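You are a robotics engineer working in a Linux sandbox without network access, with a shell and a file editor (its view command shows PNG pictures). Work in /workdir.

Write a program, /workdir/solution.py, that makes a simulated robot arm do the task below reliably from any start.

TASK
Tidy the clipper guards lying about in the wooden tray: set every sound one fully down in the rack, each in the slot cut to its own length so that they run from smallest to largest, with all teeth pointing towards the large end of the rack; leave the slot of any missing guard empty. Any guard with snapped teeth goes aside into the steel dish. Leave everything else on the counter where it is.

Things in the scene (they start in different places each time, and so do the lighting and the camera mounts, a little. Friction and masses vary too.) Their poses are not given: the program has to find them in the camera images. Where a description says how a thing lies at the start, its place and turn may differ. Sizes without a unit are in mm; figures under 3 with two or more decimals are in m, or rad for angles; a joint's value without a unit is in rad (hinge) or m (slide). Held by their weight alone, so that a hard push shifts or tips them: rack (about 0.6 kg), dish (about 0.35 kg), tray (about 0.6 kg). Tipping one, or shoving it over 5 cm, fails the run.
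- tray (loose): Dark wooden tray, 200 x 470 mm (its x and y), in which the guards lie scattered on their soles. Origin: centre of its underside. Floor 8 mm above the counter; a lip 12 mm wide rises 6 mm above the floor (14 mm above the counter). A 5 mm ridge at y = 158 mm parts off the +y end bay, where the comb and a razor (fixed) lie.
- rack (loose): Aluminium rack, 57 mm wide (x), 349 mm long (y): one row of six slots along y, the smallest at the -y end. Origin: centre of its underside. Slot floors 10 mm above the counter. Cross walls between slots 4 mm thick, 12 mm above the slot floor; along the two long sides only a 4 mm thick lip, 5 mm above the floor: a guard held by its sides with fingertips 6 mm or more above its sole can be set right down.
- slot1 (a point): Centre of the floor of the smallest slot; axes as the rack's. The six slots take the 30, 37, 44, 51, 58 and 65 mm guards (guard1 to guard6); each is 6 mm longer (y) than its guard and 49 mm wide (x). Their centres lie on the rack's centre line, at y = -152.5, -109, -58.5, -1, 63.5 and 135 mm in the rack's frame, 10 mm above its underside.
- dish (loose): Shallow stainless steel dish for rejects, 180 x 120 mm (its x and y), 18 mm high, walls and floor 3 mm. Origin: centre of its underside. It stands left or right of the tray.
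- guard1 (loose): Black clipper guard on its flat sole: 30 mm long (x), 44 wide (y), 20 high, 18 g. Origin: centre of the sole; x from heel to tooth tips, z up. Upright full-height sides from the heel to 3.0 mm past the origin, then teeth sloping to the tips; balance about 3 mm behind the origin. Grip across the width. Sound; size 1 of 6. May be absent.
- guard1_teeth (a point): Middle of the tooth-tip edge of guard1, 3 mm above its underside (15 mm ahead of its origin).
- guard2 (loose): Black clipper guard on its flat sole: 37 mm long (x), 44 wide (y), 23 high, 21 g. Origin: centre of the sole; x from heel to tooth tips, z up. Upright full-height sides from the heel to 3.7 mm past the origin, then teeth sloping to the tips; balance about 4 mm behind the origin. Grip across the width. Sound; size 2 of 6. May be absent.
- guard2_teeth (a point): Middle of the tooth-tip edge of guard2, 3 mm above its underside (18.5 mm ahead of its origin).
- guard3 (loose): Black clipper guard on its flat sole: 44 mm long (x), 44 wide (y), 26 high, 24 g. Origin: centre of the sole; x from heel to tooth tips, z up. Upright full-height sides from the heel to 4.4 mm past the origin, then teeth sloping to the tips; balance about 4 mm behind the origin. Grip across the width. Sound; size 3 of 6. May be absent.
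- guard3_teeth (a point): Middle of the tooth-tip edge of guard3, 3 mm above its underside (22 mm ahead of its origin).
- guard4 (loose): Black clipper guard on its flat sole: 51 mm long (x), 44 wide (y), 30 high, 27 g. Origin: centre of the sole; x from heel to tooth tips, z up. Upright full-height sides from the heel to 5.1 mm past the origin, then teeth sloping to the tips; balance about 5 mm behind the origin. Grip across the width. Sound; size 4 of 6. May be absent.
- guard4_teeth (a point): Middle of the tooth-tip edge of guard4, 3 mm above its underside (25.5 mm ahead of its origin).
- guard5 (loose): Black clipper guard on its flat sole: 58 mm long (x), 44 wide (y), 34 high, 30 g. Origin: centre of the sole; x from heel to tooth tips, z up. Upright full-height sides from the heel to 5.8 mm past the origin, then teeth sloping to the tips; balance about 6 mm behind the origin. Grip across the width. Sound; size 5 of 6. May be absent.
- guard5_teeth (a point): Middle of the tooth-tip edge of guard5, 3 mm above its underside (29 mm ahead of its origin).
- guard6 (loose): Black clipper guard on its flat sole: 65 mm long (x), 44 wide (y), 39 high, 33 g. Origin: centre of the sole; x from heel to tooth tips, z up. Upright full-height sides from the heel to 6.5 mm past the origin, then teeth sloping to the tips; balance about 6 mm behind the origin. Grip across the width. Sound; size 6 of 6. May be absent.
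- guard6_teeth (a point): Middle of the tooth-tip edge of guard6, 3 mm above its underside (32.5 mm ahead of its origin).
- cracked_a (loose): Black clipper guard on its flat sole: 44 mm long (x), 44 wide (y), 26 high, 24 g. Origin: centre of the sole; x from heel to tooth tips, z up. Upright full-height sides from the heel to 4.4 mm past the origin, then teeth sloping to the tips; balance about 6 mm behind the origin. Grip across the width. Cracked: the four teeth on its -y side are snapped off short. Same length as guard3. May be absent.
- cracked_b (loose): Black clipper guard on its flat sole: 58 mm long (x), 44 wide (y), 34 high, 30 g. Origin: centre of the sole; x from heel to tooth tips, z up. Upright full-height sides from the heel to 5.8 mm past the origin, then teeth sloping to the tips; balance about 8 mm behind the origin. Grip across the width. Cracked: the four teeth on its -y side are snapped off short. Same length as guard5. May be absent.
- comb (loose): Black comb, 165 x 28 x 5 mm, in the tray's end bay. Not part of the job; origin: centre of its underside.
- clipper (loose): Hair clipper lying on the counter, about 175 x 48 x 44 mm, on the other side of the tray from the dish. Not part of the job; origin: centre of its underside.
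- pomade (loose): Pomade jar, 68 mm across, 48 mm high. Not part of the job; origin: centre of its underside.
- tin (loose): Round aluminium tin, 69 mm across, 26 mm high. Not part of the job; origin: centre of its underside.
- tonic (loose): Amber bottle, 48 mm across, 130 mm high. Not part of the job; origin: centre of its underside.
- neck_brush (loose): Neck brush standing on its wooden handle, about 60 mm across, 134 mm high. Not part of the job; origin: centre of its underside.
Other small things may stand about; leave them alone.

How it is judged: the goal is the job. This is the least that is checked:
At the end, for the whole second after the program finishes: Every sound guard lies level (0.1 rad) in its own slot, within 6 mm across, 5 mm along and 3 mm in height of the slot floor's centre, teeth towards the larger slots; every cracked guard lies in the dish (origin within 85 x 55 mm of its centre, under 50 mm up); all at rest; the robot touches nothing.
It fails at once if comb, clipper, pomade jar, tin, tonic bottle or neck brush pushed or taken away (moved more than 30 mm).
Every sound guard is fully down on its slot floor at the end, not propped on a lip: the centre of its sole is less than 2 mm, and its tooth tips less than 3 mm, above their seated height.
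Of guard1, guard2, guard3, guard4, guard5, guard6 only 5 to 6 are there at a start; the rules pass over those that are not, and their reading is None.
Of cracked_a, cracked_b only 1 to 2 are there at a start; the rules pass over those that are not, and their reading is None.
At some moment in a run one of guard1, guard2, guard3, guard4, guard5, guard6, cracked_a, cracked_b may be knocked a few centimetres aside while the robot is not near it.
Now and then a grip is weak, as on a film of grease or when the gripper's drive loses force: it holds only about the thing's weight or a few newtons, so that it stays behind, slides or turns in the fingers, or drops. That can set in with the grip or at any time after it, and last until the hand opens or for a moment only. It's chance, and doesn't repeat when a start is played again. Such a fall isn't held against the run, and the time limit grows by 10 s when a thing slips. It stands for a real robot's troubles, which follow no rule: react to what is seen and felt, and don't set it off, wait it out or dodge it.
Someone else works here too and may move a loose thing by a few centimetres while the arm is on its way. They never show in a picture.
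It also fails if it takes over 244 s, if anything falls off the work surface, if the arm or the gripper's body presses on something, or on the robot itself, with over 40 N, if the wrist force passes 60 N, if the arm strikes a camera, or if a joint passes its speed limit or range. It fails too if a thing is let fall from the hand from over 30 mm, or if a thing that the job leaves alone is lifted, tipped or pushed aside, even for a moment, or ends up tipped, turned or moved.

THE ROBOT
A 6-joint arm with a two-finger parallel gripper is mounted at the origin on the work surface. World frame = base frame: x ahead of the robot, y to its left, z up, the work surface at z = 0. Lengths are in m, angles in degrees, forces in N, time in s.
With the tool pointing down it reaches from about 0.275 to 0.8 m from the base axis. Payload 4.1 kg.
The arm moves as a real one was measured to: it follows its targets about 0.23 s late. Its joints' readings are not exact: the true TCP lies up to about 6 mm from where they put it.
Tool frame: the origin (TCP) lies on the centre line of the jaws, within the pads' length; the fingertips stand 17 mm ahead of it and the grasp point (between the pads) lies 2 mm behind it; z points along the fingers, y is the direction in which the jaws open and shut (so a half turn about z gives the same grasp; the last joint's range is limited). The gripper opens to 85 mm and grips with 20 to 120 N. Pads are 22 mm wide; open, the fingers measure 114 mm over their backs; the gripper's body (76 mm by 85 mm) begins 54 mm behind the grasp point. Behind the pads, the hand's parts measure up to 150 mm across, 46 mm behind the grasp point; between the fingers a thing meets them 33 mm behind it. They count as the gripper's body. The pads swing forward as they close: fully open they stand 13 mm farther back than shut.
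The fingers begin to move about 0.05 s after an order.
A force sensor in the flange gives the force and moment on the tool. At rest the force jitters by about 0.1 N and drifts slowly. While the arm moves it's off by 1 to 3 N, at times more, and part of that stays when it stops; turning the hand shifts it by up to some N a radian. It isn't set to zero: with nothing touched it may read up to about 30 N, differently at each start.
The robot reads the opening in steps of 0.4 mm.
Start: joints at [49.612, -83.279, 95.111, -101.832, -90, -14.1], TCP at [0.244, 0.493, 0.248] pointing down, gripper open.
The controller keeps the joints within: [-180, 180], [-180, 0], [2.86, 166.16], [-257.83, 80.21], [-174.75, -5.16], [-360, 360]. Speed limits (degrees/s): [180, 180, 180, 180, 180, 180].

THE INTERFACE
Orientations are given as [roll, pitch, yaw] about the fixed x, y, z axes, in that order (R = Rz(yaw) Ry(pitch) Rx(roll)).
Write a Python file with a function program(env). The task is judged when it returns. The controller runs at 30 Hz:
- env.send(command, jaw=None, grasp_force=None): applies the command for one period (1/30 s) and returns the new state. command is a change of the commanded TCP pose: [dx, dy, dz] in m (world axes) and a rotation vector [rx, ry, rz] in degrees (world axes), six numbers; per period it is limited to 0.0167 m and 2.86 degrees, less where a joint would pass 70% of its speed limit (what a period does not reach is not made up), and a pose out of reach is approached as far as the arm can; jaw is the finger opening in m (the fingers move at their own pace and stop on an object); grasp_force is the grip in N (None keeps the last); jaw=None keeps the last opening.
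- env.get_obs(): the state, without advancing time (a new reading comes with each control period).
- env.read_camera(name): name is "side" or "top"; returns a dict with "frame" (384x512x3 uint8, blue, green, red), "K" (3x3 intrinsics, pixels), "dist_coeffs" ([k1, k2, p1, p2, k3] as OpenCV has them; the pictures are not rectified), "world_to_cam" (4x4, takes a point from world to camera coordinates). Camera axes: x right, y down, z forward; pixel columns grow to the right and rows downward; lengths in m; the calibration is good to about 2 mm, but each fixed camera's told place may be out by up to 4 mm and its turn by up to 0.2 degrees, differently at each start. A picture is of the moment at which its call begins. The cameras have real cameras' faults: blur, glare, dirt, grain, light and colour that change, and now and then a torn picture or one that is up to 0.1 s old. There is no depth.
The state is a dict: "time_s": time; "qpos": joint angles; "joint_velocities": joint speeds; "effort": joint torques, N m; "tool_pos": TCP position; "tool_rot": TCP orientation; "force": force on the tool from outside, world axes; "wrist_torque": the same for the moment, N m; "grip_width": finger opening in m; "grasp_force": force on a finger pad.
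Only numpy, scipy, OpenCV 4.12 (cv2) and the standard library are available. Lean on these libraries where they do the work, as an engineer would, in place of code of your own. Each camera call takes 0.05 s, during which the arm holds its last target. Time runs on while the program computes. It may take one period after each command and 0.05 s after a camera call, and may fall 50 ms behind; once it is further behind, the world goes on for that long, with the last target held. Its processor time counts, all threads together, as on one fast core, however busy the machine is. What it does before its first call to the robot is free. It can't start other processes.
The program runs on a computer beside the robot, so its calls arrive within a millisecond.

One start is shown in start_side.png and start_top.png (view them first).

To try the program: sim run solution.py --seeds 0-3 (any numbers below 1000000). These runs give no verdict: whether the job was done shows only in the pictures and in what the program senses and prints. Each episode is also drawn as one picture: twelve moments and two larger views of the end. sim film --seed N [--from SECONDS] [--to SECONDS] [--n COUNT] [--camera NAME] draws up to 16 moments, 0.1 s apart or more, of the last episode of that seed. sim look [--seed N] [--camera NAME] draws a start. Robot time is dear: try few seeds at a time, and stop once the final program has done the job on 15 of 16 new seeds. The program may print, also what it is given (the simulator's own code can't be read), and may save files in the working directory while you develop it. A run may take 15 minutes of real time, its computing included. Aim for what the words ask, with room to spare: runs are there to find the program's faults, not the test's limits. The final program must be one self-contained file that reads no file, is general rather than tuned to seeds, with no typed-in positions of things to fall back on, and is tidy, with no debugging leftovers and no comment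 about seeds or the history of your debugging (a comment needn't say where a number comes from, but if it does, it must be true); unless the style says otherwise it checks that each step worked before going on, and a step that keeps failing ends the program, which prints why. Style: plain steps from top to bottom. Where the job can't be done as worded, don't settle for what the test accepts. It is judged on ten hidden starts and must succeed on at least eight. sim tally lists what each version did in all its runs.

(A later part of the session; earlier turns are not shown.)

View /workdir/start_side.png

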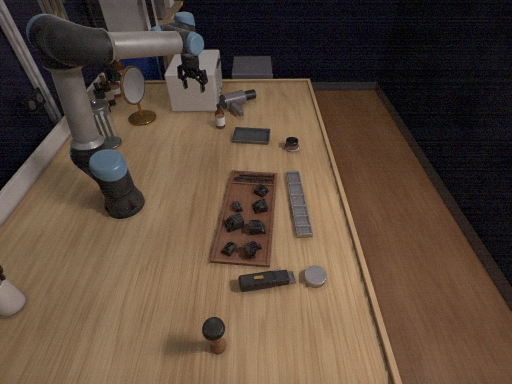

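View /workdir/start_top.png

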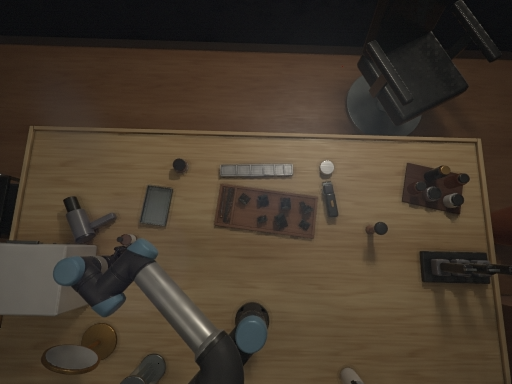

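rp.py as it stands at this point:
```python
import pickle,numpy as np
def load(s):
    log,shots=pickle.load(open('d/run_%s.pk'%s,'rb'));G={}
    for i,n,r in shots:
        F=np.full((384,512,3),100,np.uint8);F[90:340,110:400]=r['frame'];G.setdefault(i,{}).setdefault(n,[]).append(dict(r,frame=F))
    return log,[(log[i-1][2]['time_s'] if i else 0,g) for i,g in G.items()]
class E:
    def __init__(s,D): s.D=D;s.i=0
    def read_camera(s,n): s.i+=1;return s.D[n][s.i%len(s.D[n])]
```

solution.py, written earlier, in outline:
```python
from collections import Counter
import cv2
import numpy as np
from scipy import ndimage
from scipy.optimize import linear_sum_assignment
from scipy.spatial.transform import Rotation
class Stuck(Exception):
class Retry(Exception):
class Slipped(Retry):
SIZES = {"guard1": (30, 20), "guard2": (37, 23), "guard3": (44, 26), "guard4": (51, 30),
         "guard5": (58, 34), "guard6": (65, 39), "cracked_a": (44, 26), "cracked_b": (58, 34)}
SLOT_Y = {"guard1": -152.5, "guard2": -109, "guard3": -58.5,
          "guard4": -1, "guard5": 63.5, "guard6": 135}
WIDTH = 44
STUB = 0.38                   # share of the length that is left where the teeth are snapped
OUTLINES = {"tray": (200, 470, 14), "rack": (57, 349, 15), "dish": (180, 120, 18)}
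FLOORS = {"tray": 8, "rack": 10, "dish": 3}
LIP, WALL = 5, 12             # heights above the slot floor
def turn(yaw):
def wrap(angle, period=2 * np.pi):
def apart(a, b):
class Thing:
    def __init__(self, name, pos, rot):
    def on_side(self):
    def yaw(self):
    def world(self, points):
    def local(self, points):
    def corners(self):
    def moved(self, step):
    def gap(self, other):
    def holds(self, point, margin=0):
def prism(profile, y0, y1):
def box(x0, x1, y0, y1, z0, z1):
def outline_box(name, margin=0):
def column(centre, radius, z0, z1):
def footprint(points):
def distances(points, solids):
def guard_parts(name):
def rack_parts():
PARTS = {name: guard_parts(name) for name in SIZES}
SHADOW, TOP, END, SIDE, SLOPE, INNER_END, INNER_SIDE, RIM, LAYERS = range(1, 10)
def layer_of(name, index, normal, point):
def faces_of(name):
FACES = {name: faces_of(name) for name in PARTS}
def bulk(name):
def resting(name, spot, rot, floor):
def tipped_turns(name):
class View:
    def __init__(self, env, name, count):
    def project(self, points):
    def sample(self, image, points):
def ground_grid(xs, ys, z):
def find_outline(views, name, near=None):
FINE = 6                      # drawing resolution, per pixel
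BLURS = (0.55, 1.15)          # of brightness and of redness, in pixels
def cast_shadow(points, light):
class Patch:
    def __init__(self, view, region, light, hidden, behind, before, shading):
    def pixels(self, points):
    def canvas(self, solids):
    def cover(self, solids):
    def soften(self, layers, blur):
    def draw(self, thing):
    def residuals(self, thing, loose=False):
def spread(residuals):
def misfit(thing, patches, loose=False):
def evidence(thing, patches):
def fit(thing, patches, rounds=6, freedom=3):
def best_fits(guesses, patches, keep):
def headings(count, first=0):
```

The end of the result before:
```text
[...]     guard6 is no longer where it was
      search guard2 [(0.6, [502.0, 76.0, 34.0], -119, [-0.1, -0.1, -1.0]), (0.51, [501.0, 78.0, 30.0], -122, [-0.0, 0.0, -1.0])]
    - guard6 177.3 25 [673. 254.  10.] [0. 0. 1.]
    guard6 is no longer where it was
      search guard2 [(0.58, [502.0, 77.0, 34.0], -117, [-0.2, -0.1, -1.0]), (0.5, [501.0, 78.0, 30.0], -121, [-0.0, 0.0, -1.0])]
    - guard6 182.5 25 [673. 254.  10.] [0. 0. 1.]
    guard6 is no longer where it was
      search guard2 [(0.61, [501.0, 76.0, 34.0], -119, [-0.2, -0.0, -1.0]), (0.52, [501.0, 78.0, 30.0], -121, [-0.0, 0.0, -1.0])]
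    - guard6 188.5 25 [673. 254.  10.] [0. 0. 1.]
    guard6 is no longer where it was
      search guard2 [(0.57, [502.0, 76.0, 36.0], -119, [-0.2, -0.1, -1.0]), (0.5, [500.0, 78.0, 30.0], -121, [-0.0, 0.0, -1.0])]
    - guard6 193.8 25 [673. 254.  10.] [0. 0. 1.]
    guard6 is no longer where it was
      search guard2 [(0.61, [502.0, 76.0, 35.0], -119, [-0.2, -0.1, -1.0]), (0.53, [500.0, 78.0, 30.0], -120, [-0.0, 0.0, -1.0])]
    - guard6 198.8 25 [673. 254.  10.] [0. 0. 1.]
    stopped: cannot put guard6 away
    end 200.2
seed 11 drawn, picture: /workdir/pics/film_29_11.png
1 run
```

```bash
cd /workdir; cat > v2.py <<'E'
import sys,cv2
from rp import *
log,G=load(sys.argv[1]);L=[(t,g) for t,g in G if 'top' in g];O=[]
print([round(t) for t,g in L])
for i in eval(sys.argv[2]):
        t,g=L[i];m=lambda c:np.mean([f['frame'] for f in g[c]],0)
        n=lambda a:np.clip((a-np.percentile(a,.5))/(np.percentile(a,97)-np.percentile(a,.5))*255,0,255).astype(np.uint8)
        x,y,u,v=eval(sys.argv[3])
        o=cv2.resize(np.vstack([n(m('top')[y:y+70,x:x+80]),n(m('side')[v:v+80,u:u+80])]),None,fx=6,fy=6,interpolation=cv2.INTER_CUBIC);cv2.putText(o,'%.1f'%t,(5,25),0,.8,(0,0,255),2);O.append(o)
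while len(O)%4: O.append(O[0]*0)
cv2.imwrite('d/o.png',np.vstack([np.hstack(O[i:i+4]) for i in range(0,len(O),4)]))
E
python3 v2.py 11 "[0,1,2,3,5,7,9,10]" "(200,155,220,140)"; python3 - <<'E'
from rp import *
np.set_printoptions(suppress=True,linewidth=200)
log,G=load(11)
for c,k,o in log[::5]:
    if 17<o['time_s']<25 : print(round(o['time_s'],1),(o['tool_pos']*1e3).round(),o['tool_rot'][2].round(),o['force'].round(1),round(o['grip_width']*1e3),round(o['grasp_force']))
E
```

View /workdir/d/o.png

```text
[0, 27, 36, 54, 72, 81, 96, 113, 129, 145, 162, 167, 172, 177, 183, 188, 194, 199]
17.1 [ 417. -210.   93.] 20.0 [-7.1  3.8 -4.3] 44 8
17.2 [ 417. -210.   93.] 16.0 [-6.8  4.5 -3.7] 44 8
17.4 [ 417. -210.   93.] 10.0 [-7.   4.7 -3.3] 44 8
17.6 [ 418. -210.   93.] 2.0 [-7.   5.5 -3.9] 44 8
17.7 [ 418. -209.   93.] -7.0 [-7.2  4.8 -3.4] 44 8
17.9 [ 419. -209.   93.] -18.0 [-7.9  6.2 -2.7] 44 8
18.1 [ 420. -209.   93.] -30.0 [-7.9  6.3 -3.6] 44 8
18.2 [ 420. -208.   93.] -42.0 [-6.6  7.8 -4.4] 44 8
18.4 [ 421. -208.   93.] -55.0 [-6.8  7.3 -3.9] 44 8
18.6 [ 422. -207.   93.] -69.0 [-7.1  8.3 -3.4] 44 8
18.7 [ 423. -207.   93.] -82.0 [-5.8  8.5 -3.3] 44 8
18.9 [ 424. -206.   93.] -95.0 [-4.4  9.3 -3.3] 44 8
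19.1 [ 424. -206.   93.] -107.0 [-4.3  8.9 -4.6] 44 8
19.2 [ 425. -205.   93.] -118.0 [-4.5  9.4 -2.9] 44 8
19.4 [ 426. -205.   93.] -129.0 [-3.9  9.2 -3.9] 44 8
19.6 [ 426. -205.   93.] -138.0 [-3.3  8.8 -4. ] 44 8
19.7 [ 427. -204.   93.] -145.0 [-2.1  8.  -4.2] 44 8
19.9 [ 427. -204.   93.] -150.0 [-1.8  7.4 -3.7] 44 8
20.1 [ 427. -204.   93.] -154.0 [-2.3  7.6 -4. ] 44 8
20.2 [ 427. -204.   92.] -156.0 [-1.8  8.1 -3. ] 44 8
20.4 [ 427. -204.   84.] -156.0 [-1.2  7.  -3.6] 44 8
20.6 [ 427. -204.   77.] -156.0 [-1.4  7.9 -3.7] 44 8
20.7 [ 427. -204.   74.] -157.0 [-1.7  8.2 -3.7] 44 8
20.9 [ 427. -204.   73.] -157.0 [-1.9  7.8 -3.5] 44 8
21.1 [ 427. -204.   71.] -157.0 [-2.2  8.  -3.2] 44 8
21.2 [ 427. -204.   68.] -157.0 [-1.6  8.3 -2.9] 44 8
21.4 [ 427. -204.   64.] -157.0 [-1.3  7.8 -3.2] 44 8
21.6 [ 427. -204.   61.] -157.0 [-1.6  7.5 -3.5] 44 8
21.7 [ 427. -204.   57.] -157.0 [-1.8  7.9 -3.4] 44 8
21.9 [ 427. -204.   53.] -157.0 [-2.   8.8 -3.6] 44 8
22.1 [ 427. -204.   50.] -157.0 [-1.7  7.7 -3.4] 44 8
22.2 [ 427. -204.   46.] -157.0 [-1.5  7.9 -3.7] 44 8
22.4 [ 427. -204.   43.] -157.0 [-1.2  8.  -3.5] 44 8
22.6 [ 427. -204.   40.] -157.0 [-1.4  7.6 -3.4] 44 8
22.7 [ 427. -204.   38.] -157.0 [-1.9  8.2 -2.3] 44 8
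22.9 [ 427. -204.   36.] -157.0 [-1.7  7.9 -2.2] 44 8
23.1 [ 427. -204.   35.] -157.0 [-1.8  7.8 -2.4] 44 8
23.2 [ 427. -204.   34.] -157.0 [-1.7  7.6 -3.1] 50 0
23.4 [ 427. -204.   35.] -157.0 [-1.9  7.8 -4. ] 54 0
23.6 [ 427. -204.   43.] -157.0 [-1.4  8.1 -5. ] 54 0
23.7 [ 428. -204.   68.] -157.0 [-1.1  9.1 -4.4] 54 0
23.9 [ 428. -204.   95.] -157.0 [-1.9  8.4 -2.6] 54 0
24.1 [ 427. -204.  108.] -156.0 [-1.2  8.1 -3.9] 54 0
24.2 [ 426. -202.  112.] -155.0 [-1.4  7.5 -3.7] 54 0
24.4 [ 423. -198.  114.] -152.0 [-1.9  8.2 -4.3] 54 0
24.6 [ 418. -191.  115.] -147.0 [-2.4  7.3 -3.4] 54 0
24.7 [ 412. -181.  117.] -139.0 [-3.9  7.7 -3. ] 54 0
24.9 [ 403. -169.  120.] -130.0 [-2.7  7.5 -3.4] 54 0
```

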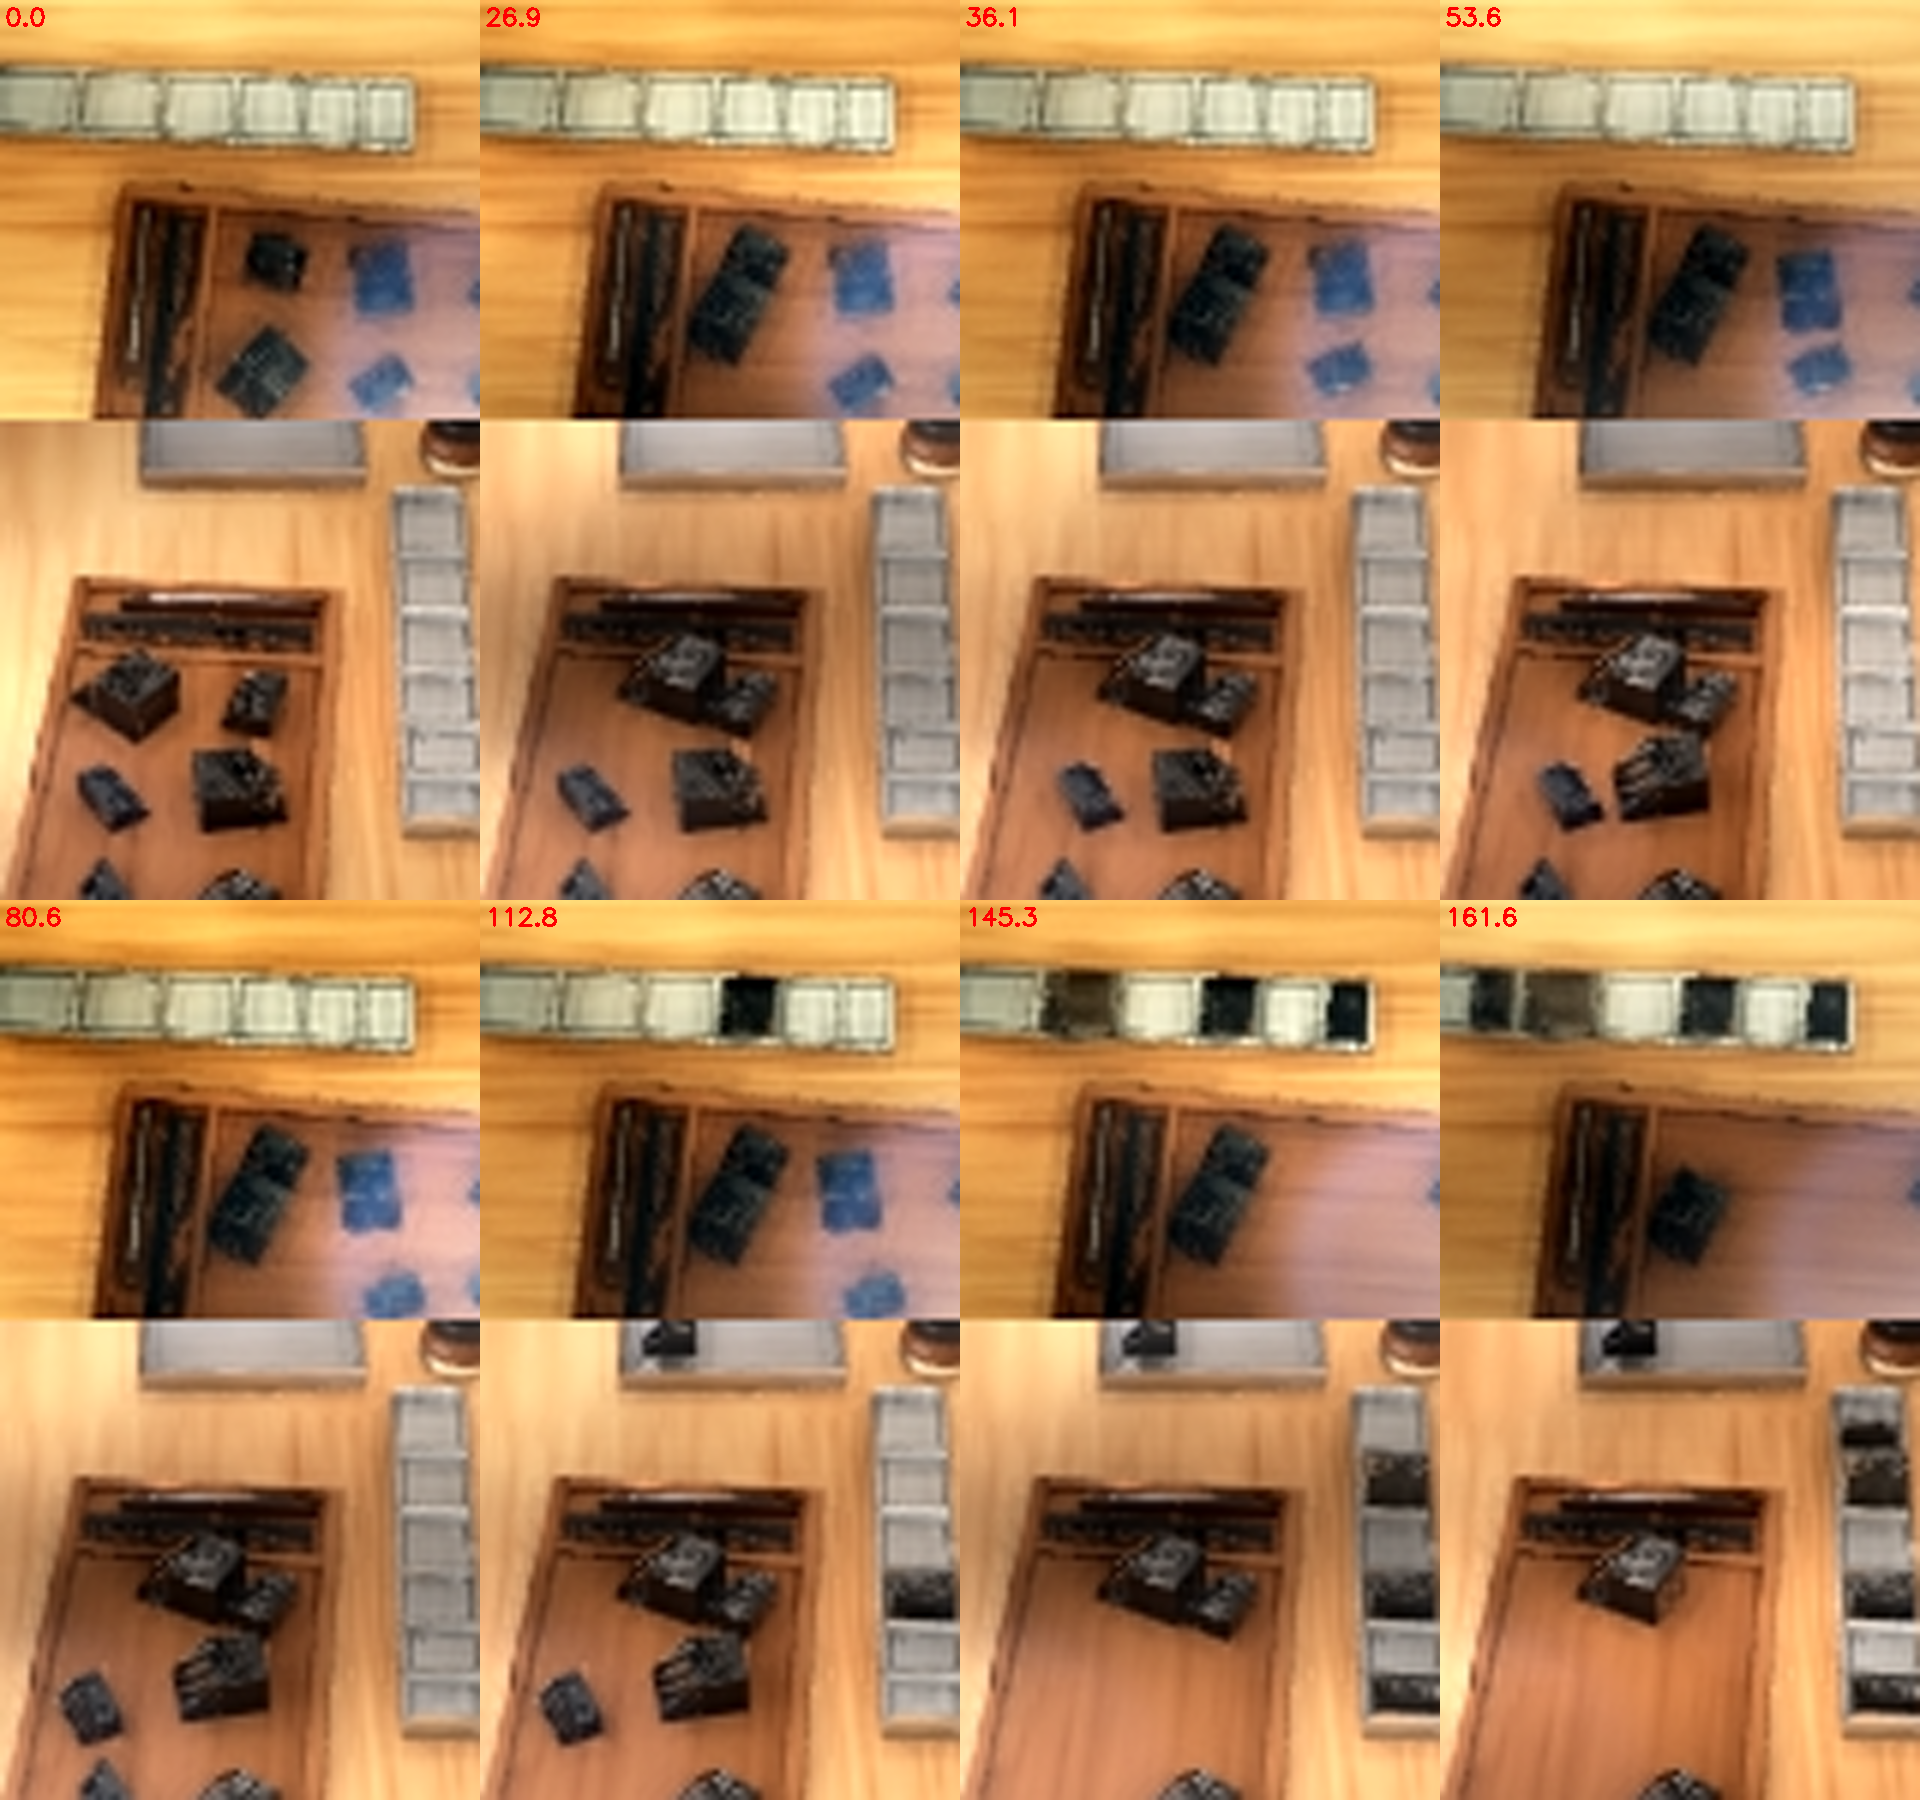

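```bash
cd /workdir; cat > t7.py <<'E'
from solution import *
from rp import *
import io,contextlib,copy
from multiprocessing import Pool
def run(s):
  out=''
  with contextlib.redirect_stdout(io.StringIO()):
    log,G=load(s);L=[(t,g) for t,g in G if 'top' in g]
    S=Scene(E(L[0][1]));pickle.dump(S,open('d/S%d.pk'%s,'wb'));V0=S.views;H0=dict(S.holders);S.guards={}
    for k,(t,g) in enumerate(L[1:]):
        S.env=E(g);S.views=[S.fresh_view(i,4) for i in (0,1)]
        if k==0: S.follow_holder('rack')
        out+='%2d %3d '%(s,t)
        for n in SIZES:
            h='rack' if n in SLOT_Y else 'dish'
            gd=slot_pose(S,n) if n in SLOT_Y else resting(n,S.dish.world([-40 if n=='cracked_a' else 40,0,3]),S.dish.rot,3)
            Lg,H=SIZES[n];P=gd.world(ground_grid(np.linspace(-.35,.3 if n in SLOT_Y else -.15,4)*Lg,np.linspace(-15,15,4),H*.4));P0=H0[h].world(S.holders[h].local(P))
            r=[]
            for v,v0 in zip(S.views,V0):
                gain=np.median(v.channels[90:340:4,110:400:4,0]/(v0.channels[90:340:4,110:400:4,0]+1))
                r.append(np.percentile(v.sample(v.channels,P)[...,0]/v0.sample(v0.channels,P0)[...,0]/gain,75))
            out+=' %3d/%3d'%(r[0]*100,r[1]*100)
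        out+='\n'
  return out
for o in Pool(4).map(run,[0,2,3,5,6,10,11,8]): print(o)
E
export OMP_NUM_THREADS=1 OPENBLAS_NUM_THREADS=1; python3 t7.py
```

```text
 0  27  100/103 100/101 100/101 100/101 100/100 100/101  85/ 91 100/ 99
 0  53  101/102 100/100 100/101 100/101  99/ 94  77/ 49  86/ 91  96/ 99
 0  82  101/101 100/101 100/101  99/ 95  73/ 44  75/ 49  86/ 91  98/ 99
 0  94  101/101 100/101 100/101  99/ 95  74/ 43  75/ 49  85/ 90  37/ 24
 0 110  101/101 100/101 100/ 92  59/ 54  73/ 44  74/ 49  86/ 91  36/ 23
 0 126  101/101  99/ 97  39/ 46  58/ 54  72/ 44  74/ 49  85/ 91  36/ 23
 0 138  101/101  99/ 97  39/ 46  58/ 54  72/ 44  74/ 49  35/ 23  36/ 23
 0 154  101/ 94  33/ 50  38/ 46  56/ 54  72/ 43  74/ 49  36/ 23  35/ 23
 0 169   31/ 45  33/ 50  38/ 46  57/ 54  72/ 44  74/ 49  35/ 22  36/ 23

 2  10  100/100 104/100 102/100 100/100  97/100  97/100 104/101 104/100
 2  32  100/101 104/101 101/101 100/101  98/101  98/101 103/101 104/101
 2  55  100/101 103/101 102/101  98/101  30/ 46  98/101 103/101 103/101
 2  85  102/101 105/101 101/101  33/ 40  30/ 46  99/101 102/101 102/101
 2 101  100/101 100/101  36/ 44  33/ 39  33/ 46  98/101 104/101 102/101
 2 115   99/104 100/104  33/ 44  31/ 39  30/ 45  98/104  56/ 34 104/100
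 2 130   98/100  30/ 39  37/ 43  34/ 38  31/ 46  99/100  53/ 34 104/101
 2 146   34/ 39  30/ 38  35/ 43  34/ 40  30/ 45  99/101  52/ 33 103/101

 3   9  104/ 96 103/ 95 105/ 98 108/102 105/ 95 104/ 96 101/101 101/101
 3  30  104/ 96 104/ 95 105/ 97 108/103 105/ 95 105/ 97 100/101 101/101
 3  55  104/ 99 104/ 98 104/ 98 108/104 104/ 95  32/ 32 101/101 101/101
 3  78  103/ 96 104/ 96 104/ 97 103/ 95  34/ 29  31/ 29 101/101 101/101
 3  93  104/ 95 104/ 95 104/ 97 103/ 94  33/ 29  31/ 30 101/101  42/ 31
 3 115  103/ 96 104/ 95  41/ 29 103/ 95  34/ 31  31/ 33 100/101  41/ 30
 3 138  103/ 96 104/ 95  40/ 28  37/ 34  33/ 30  33/ 30 100/101  41/ 30
 3 151  103/ 96 104/ 95  40/ 28  37/ 34  33/ 30  33/ 30  38/ 27  41/ 31
 3 157  104/ 97 104/ 96  40/ 28  38/ 34  33/ 31  33/ 30  37/ 26  41/ 30
 3 179   42/ 32 103/ 95  42/ 28  37/ 33  34/ 29  34/ 35  37/ 26  42/ 31

 5  26  100/ 99 101/100 100/100 101/101 101/100 101/100 100/ 98 100/ 99
 5  35  100/ 99 101/100 100/100 101/101 100/100 101/100 100/ 97 100/ 99
 5  48  100/ 99 101/100 100/100 101/101 100/100 101/100 100/ 98 100/ 99
 5  58  100/100 101/100 100/101 101/102 101/100 101/100 100/ 98 100/ 99
 5  72  100/100 101/100 100/100 101/101 101/100 101/100 100/100 100/100
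 5  81  100/ 98 101/ 99 100/100 101/103 101/ 99 101/101 100/ 95 100/ 97
 5  98  100/ 99 101/100  99/ 97  35/ 59 101/100 101/100 100/ 98 100/ 99
 5 111  100/ 99 101/100  99/ 97  35/ 58 101/100 101/100  47/ 38 100/ 99
 5 127  100/100 101/100  35/ 61  35/ 57 101/101 101/101  47/ 36 100/101
 5 133  100/ 99 101/ 99  35/ 63  35/ 59 101/100 100/100  47/ 38 100/ 99
 5 148   99/ 97  32/ 56  35/ 63  35/ 59 101/100 101/100  47/ 37 100/ 99
 5 164  100/ 96  32/ 58  36/ 64  34/ 60  36/ 48 101/101  47/ 39 100/ 97
 5 180   99/ 97  32/ 56  35/ 62  35/ 58  35/ 48  40/ 61  47/ 38 100/ 99
 5 196   34/ 52  32/ 55  36/ 62  35/ 58  35/ 46  40/ 60  47/ 37 100/100

 6  26  102/105 102/105 102/102 103/ 98 102/ 98 103/102 102/104 102/104
 6  33  101/106 101/104 101/101 101/ 99 102/ 98 104/101 101/104 100/104
 6  40  101/107 100/104 100/ 98 100/ 93 101/ 97 102/104 103/106 103/106
 6  55  103/102 104/103 104/102 105/102 106/102 106/103 102/101  99/101
 6  78  102/103 103/103 103/ 99  38/ 41 103/ 98 104/100 101/103 101/103
 6  98  102/104 101/104  37/ 44  41/ 38 103/ 99 104/100 101/101 100/102
 6 121   99/110  99/103  33/ 43  35/ 35  39/ 48 102/103 102/108 103/108
 6 134  101/108 101/104  32/ 44  39/ 36  39/ 48 103/101  34/ 49 103/107
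 6 141  101/109 101/106  33/ 45  37/ 36  40/ 50 103/101  33/ 47 101/106
 6 165   99/104  31/ 49  31/ 47  36/ 36  38/ 50 105/100  31/ 47 101/103
 6 189   97/101  35/ 48  32/ 43  36/ 34  38/ 48  41/ 46  34/ 48 102/103

10  26  106/108 106/110 108/104 109/ 98 110/ 98 108/106 124/111 128/120
10  49  106/115 106/115 109/107 110/ 98 110/ 85  37/ 66 124/108 128/118
10  74  106/112 106/107 108/100 110/ 85  38/ 65  36/ 68 124/108 128/118
10  88  106/106 106/106 108/101 110/ 86  38/ 66  36/ 70 124/109  53/ 89
10 112  106/113 106/110 108/ 99  37/ 56  37/ 62  37/ 66 124/102  53/ 80
10 126  106/104 106/104 108/ 96  36/ 59  38/ 66  37/ 70  66/ 88  52/ 87
10 149  107/102  36/ 62 108/ 96  37/ 57  36/ 65  39/ 70  66/ 82  53/ 80
10 173   34/ 64  37/ 63 108/101  37/ 55  36/ 63  39/ 66  66/ 81  52/ 79

11  26  110/111 108/ 95 108/ 86 108/ 89 105/ 92 104/115 113/131 118/127
11  36  108/100 107/ 93 106/ 94 106/ 94 103/ 97 103/107 106/121 111/117
11  53  108/ 94 109/ 99 108/104 109/103 107/105 107/ 98  94/101  99/ 99
11  72  103/ 96 102/ 91 102/ 93 102/ 95 100/102 100/106 101/109 106/106
11  80   98/ 98  97/ 83  97/ 84  95/ 86  91/106  91/120 114/130 118/126
11  96  107/100 106/ 97 106/ 96 106/ 92 104/ 97 101/105  61/ 57 110/108
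11 112  104/ 97 104/ 89  54/ 50 104/ 93 101/106  99/114  64/ 60 110/112
11 128   57/ 55 109/ 91  58/ 46 109/ 81 106/ 91 105/110  66/ 64 118/119
11 145   58/ 54 111/ 92  58/ 46 111/ 76  66/ 56 106/110  65/ 68 118/126
11 161   59/ 52 110/ 97  59/ 57 111/ 92  68/ 61 103/ 94  55/ 50 102/ 94
11 166   53/ 46 102/ 85  54/ 51 103/ 85  62/ 65  91/110  64/ 60 107/112
11 172   50/ 42  95/ 83  49/ 57  96/ 93  57/ 71  87/112  61/ 51  96/ 98
11 177   49/ 42  96/ 73  49/ 46  96/ 84  57/ 67  87/119  69/ 66 110/123
11 182   59/ 53 111/ 93  59/ 56 111/ 87  69/ 58 101/ 98  56/ 55 112/103
11 188   58/ 47 109/ 96  58/ 57 110/ 90  68/ 65 103/ 96  55/ 50  97/ 96
11 193   48/ 42  95/ 76  49/ 49  95/ 91  56/ 70  83/117  69/ 61 103/116
11 198   51/ 41  97/ 83  50/ 57  98/ 94  59/ 71  90/110  61/ 51  97/ 96

 8   9  109/103 107/101 109/100 103/ 98 104/ 97 104/103 107/100 104/101
 8  30  114/103 112/101 113/100 108/ 99 109/ 98 109/102 111/100 101/101
 8  42  103/103 101/101 102/101  97/ 98  98/ 97  99/102 102/100 102/101
 8  46  106/103 105/101 105/100 100/ 98 101/ 97 102/101 107/100 101/101
 8  51  110/103 108/101 110/101 105/ 98 106/ 97 107/102 114/100 108/101
 8  55  103/103 101/101 102/100  97/ 98  98/ 97  99/102 102/100 102/101
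 8  60  107/103 106/101 107/100 101/ 98 102/ 97 103/102 106/100 102/101
 8  65  116/103 114/101 115/101 110/ 98 110/ 97 111/102 115/100 104/101
 8  69  107/103 106/101 107/100 101/ 98 102/ 97 103/102 108/100 103/101
 8  74  108/103 106/101 107/100 102/ 98 102/ 97 103/101 107/100 103/100
```

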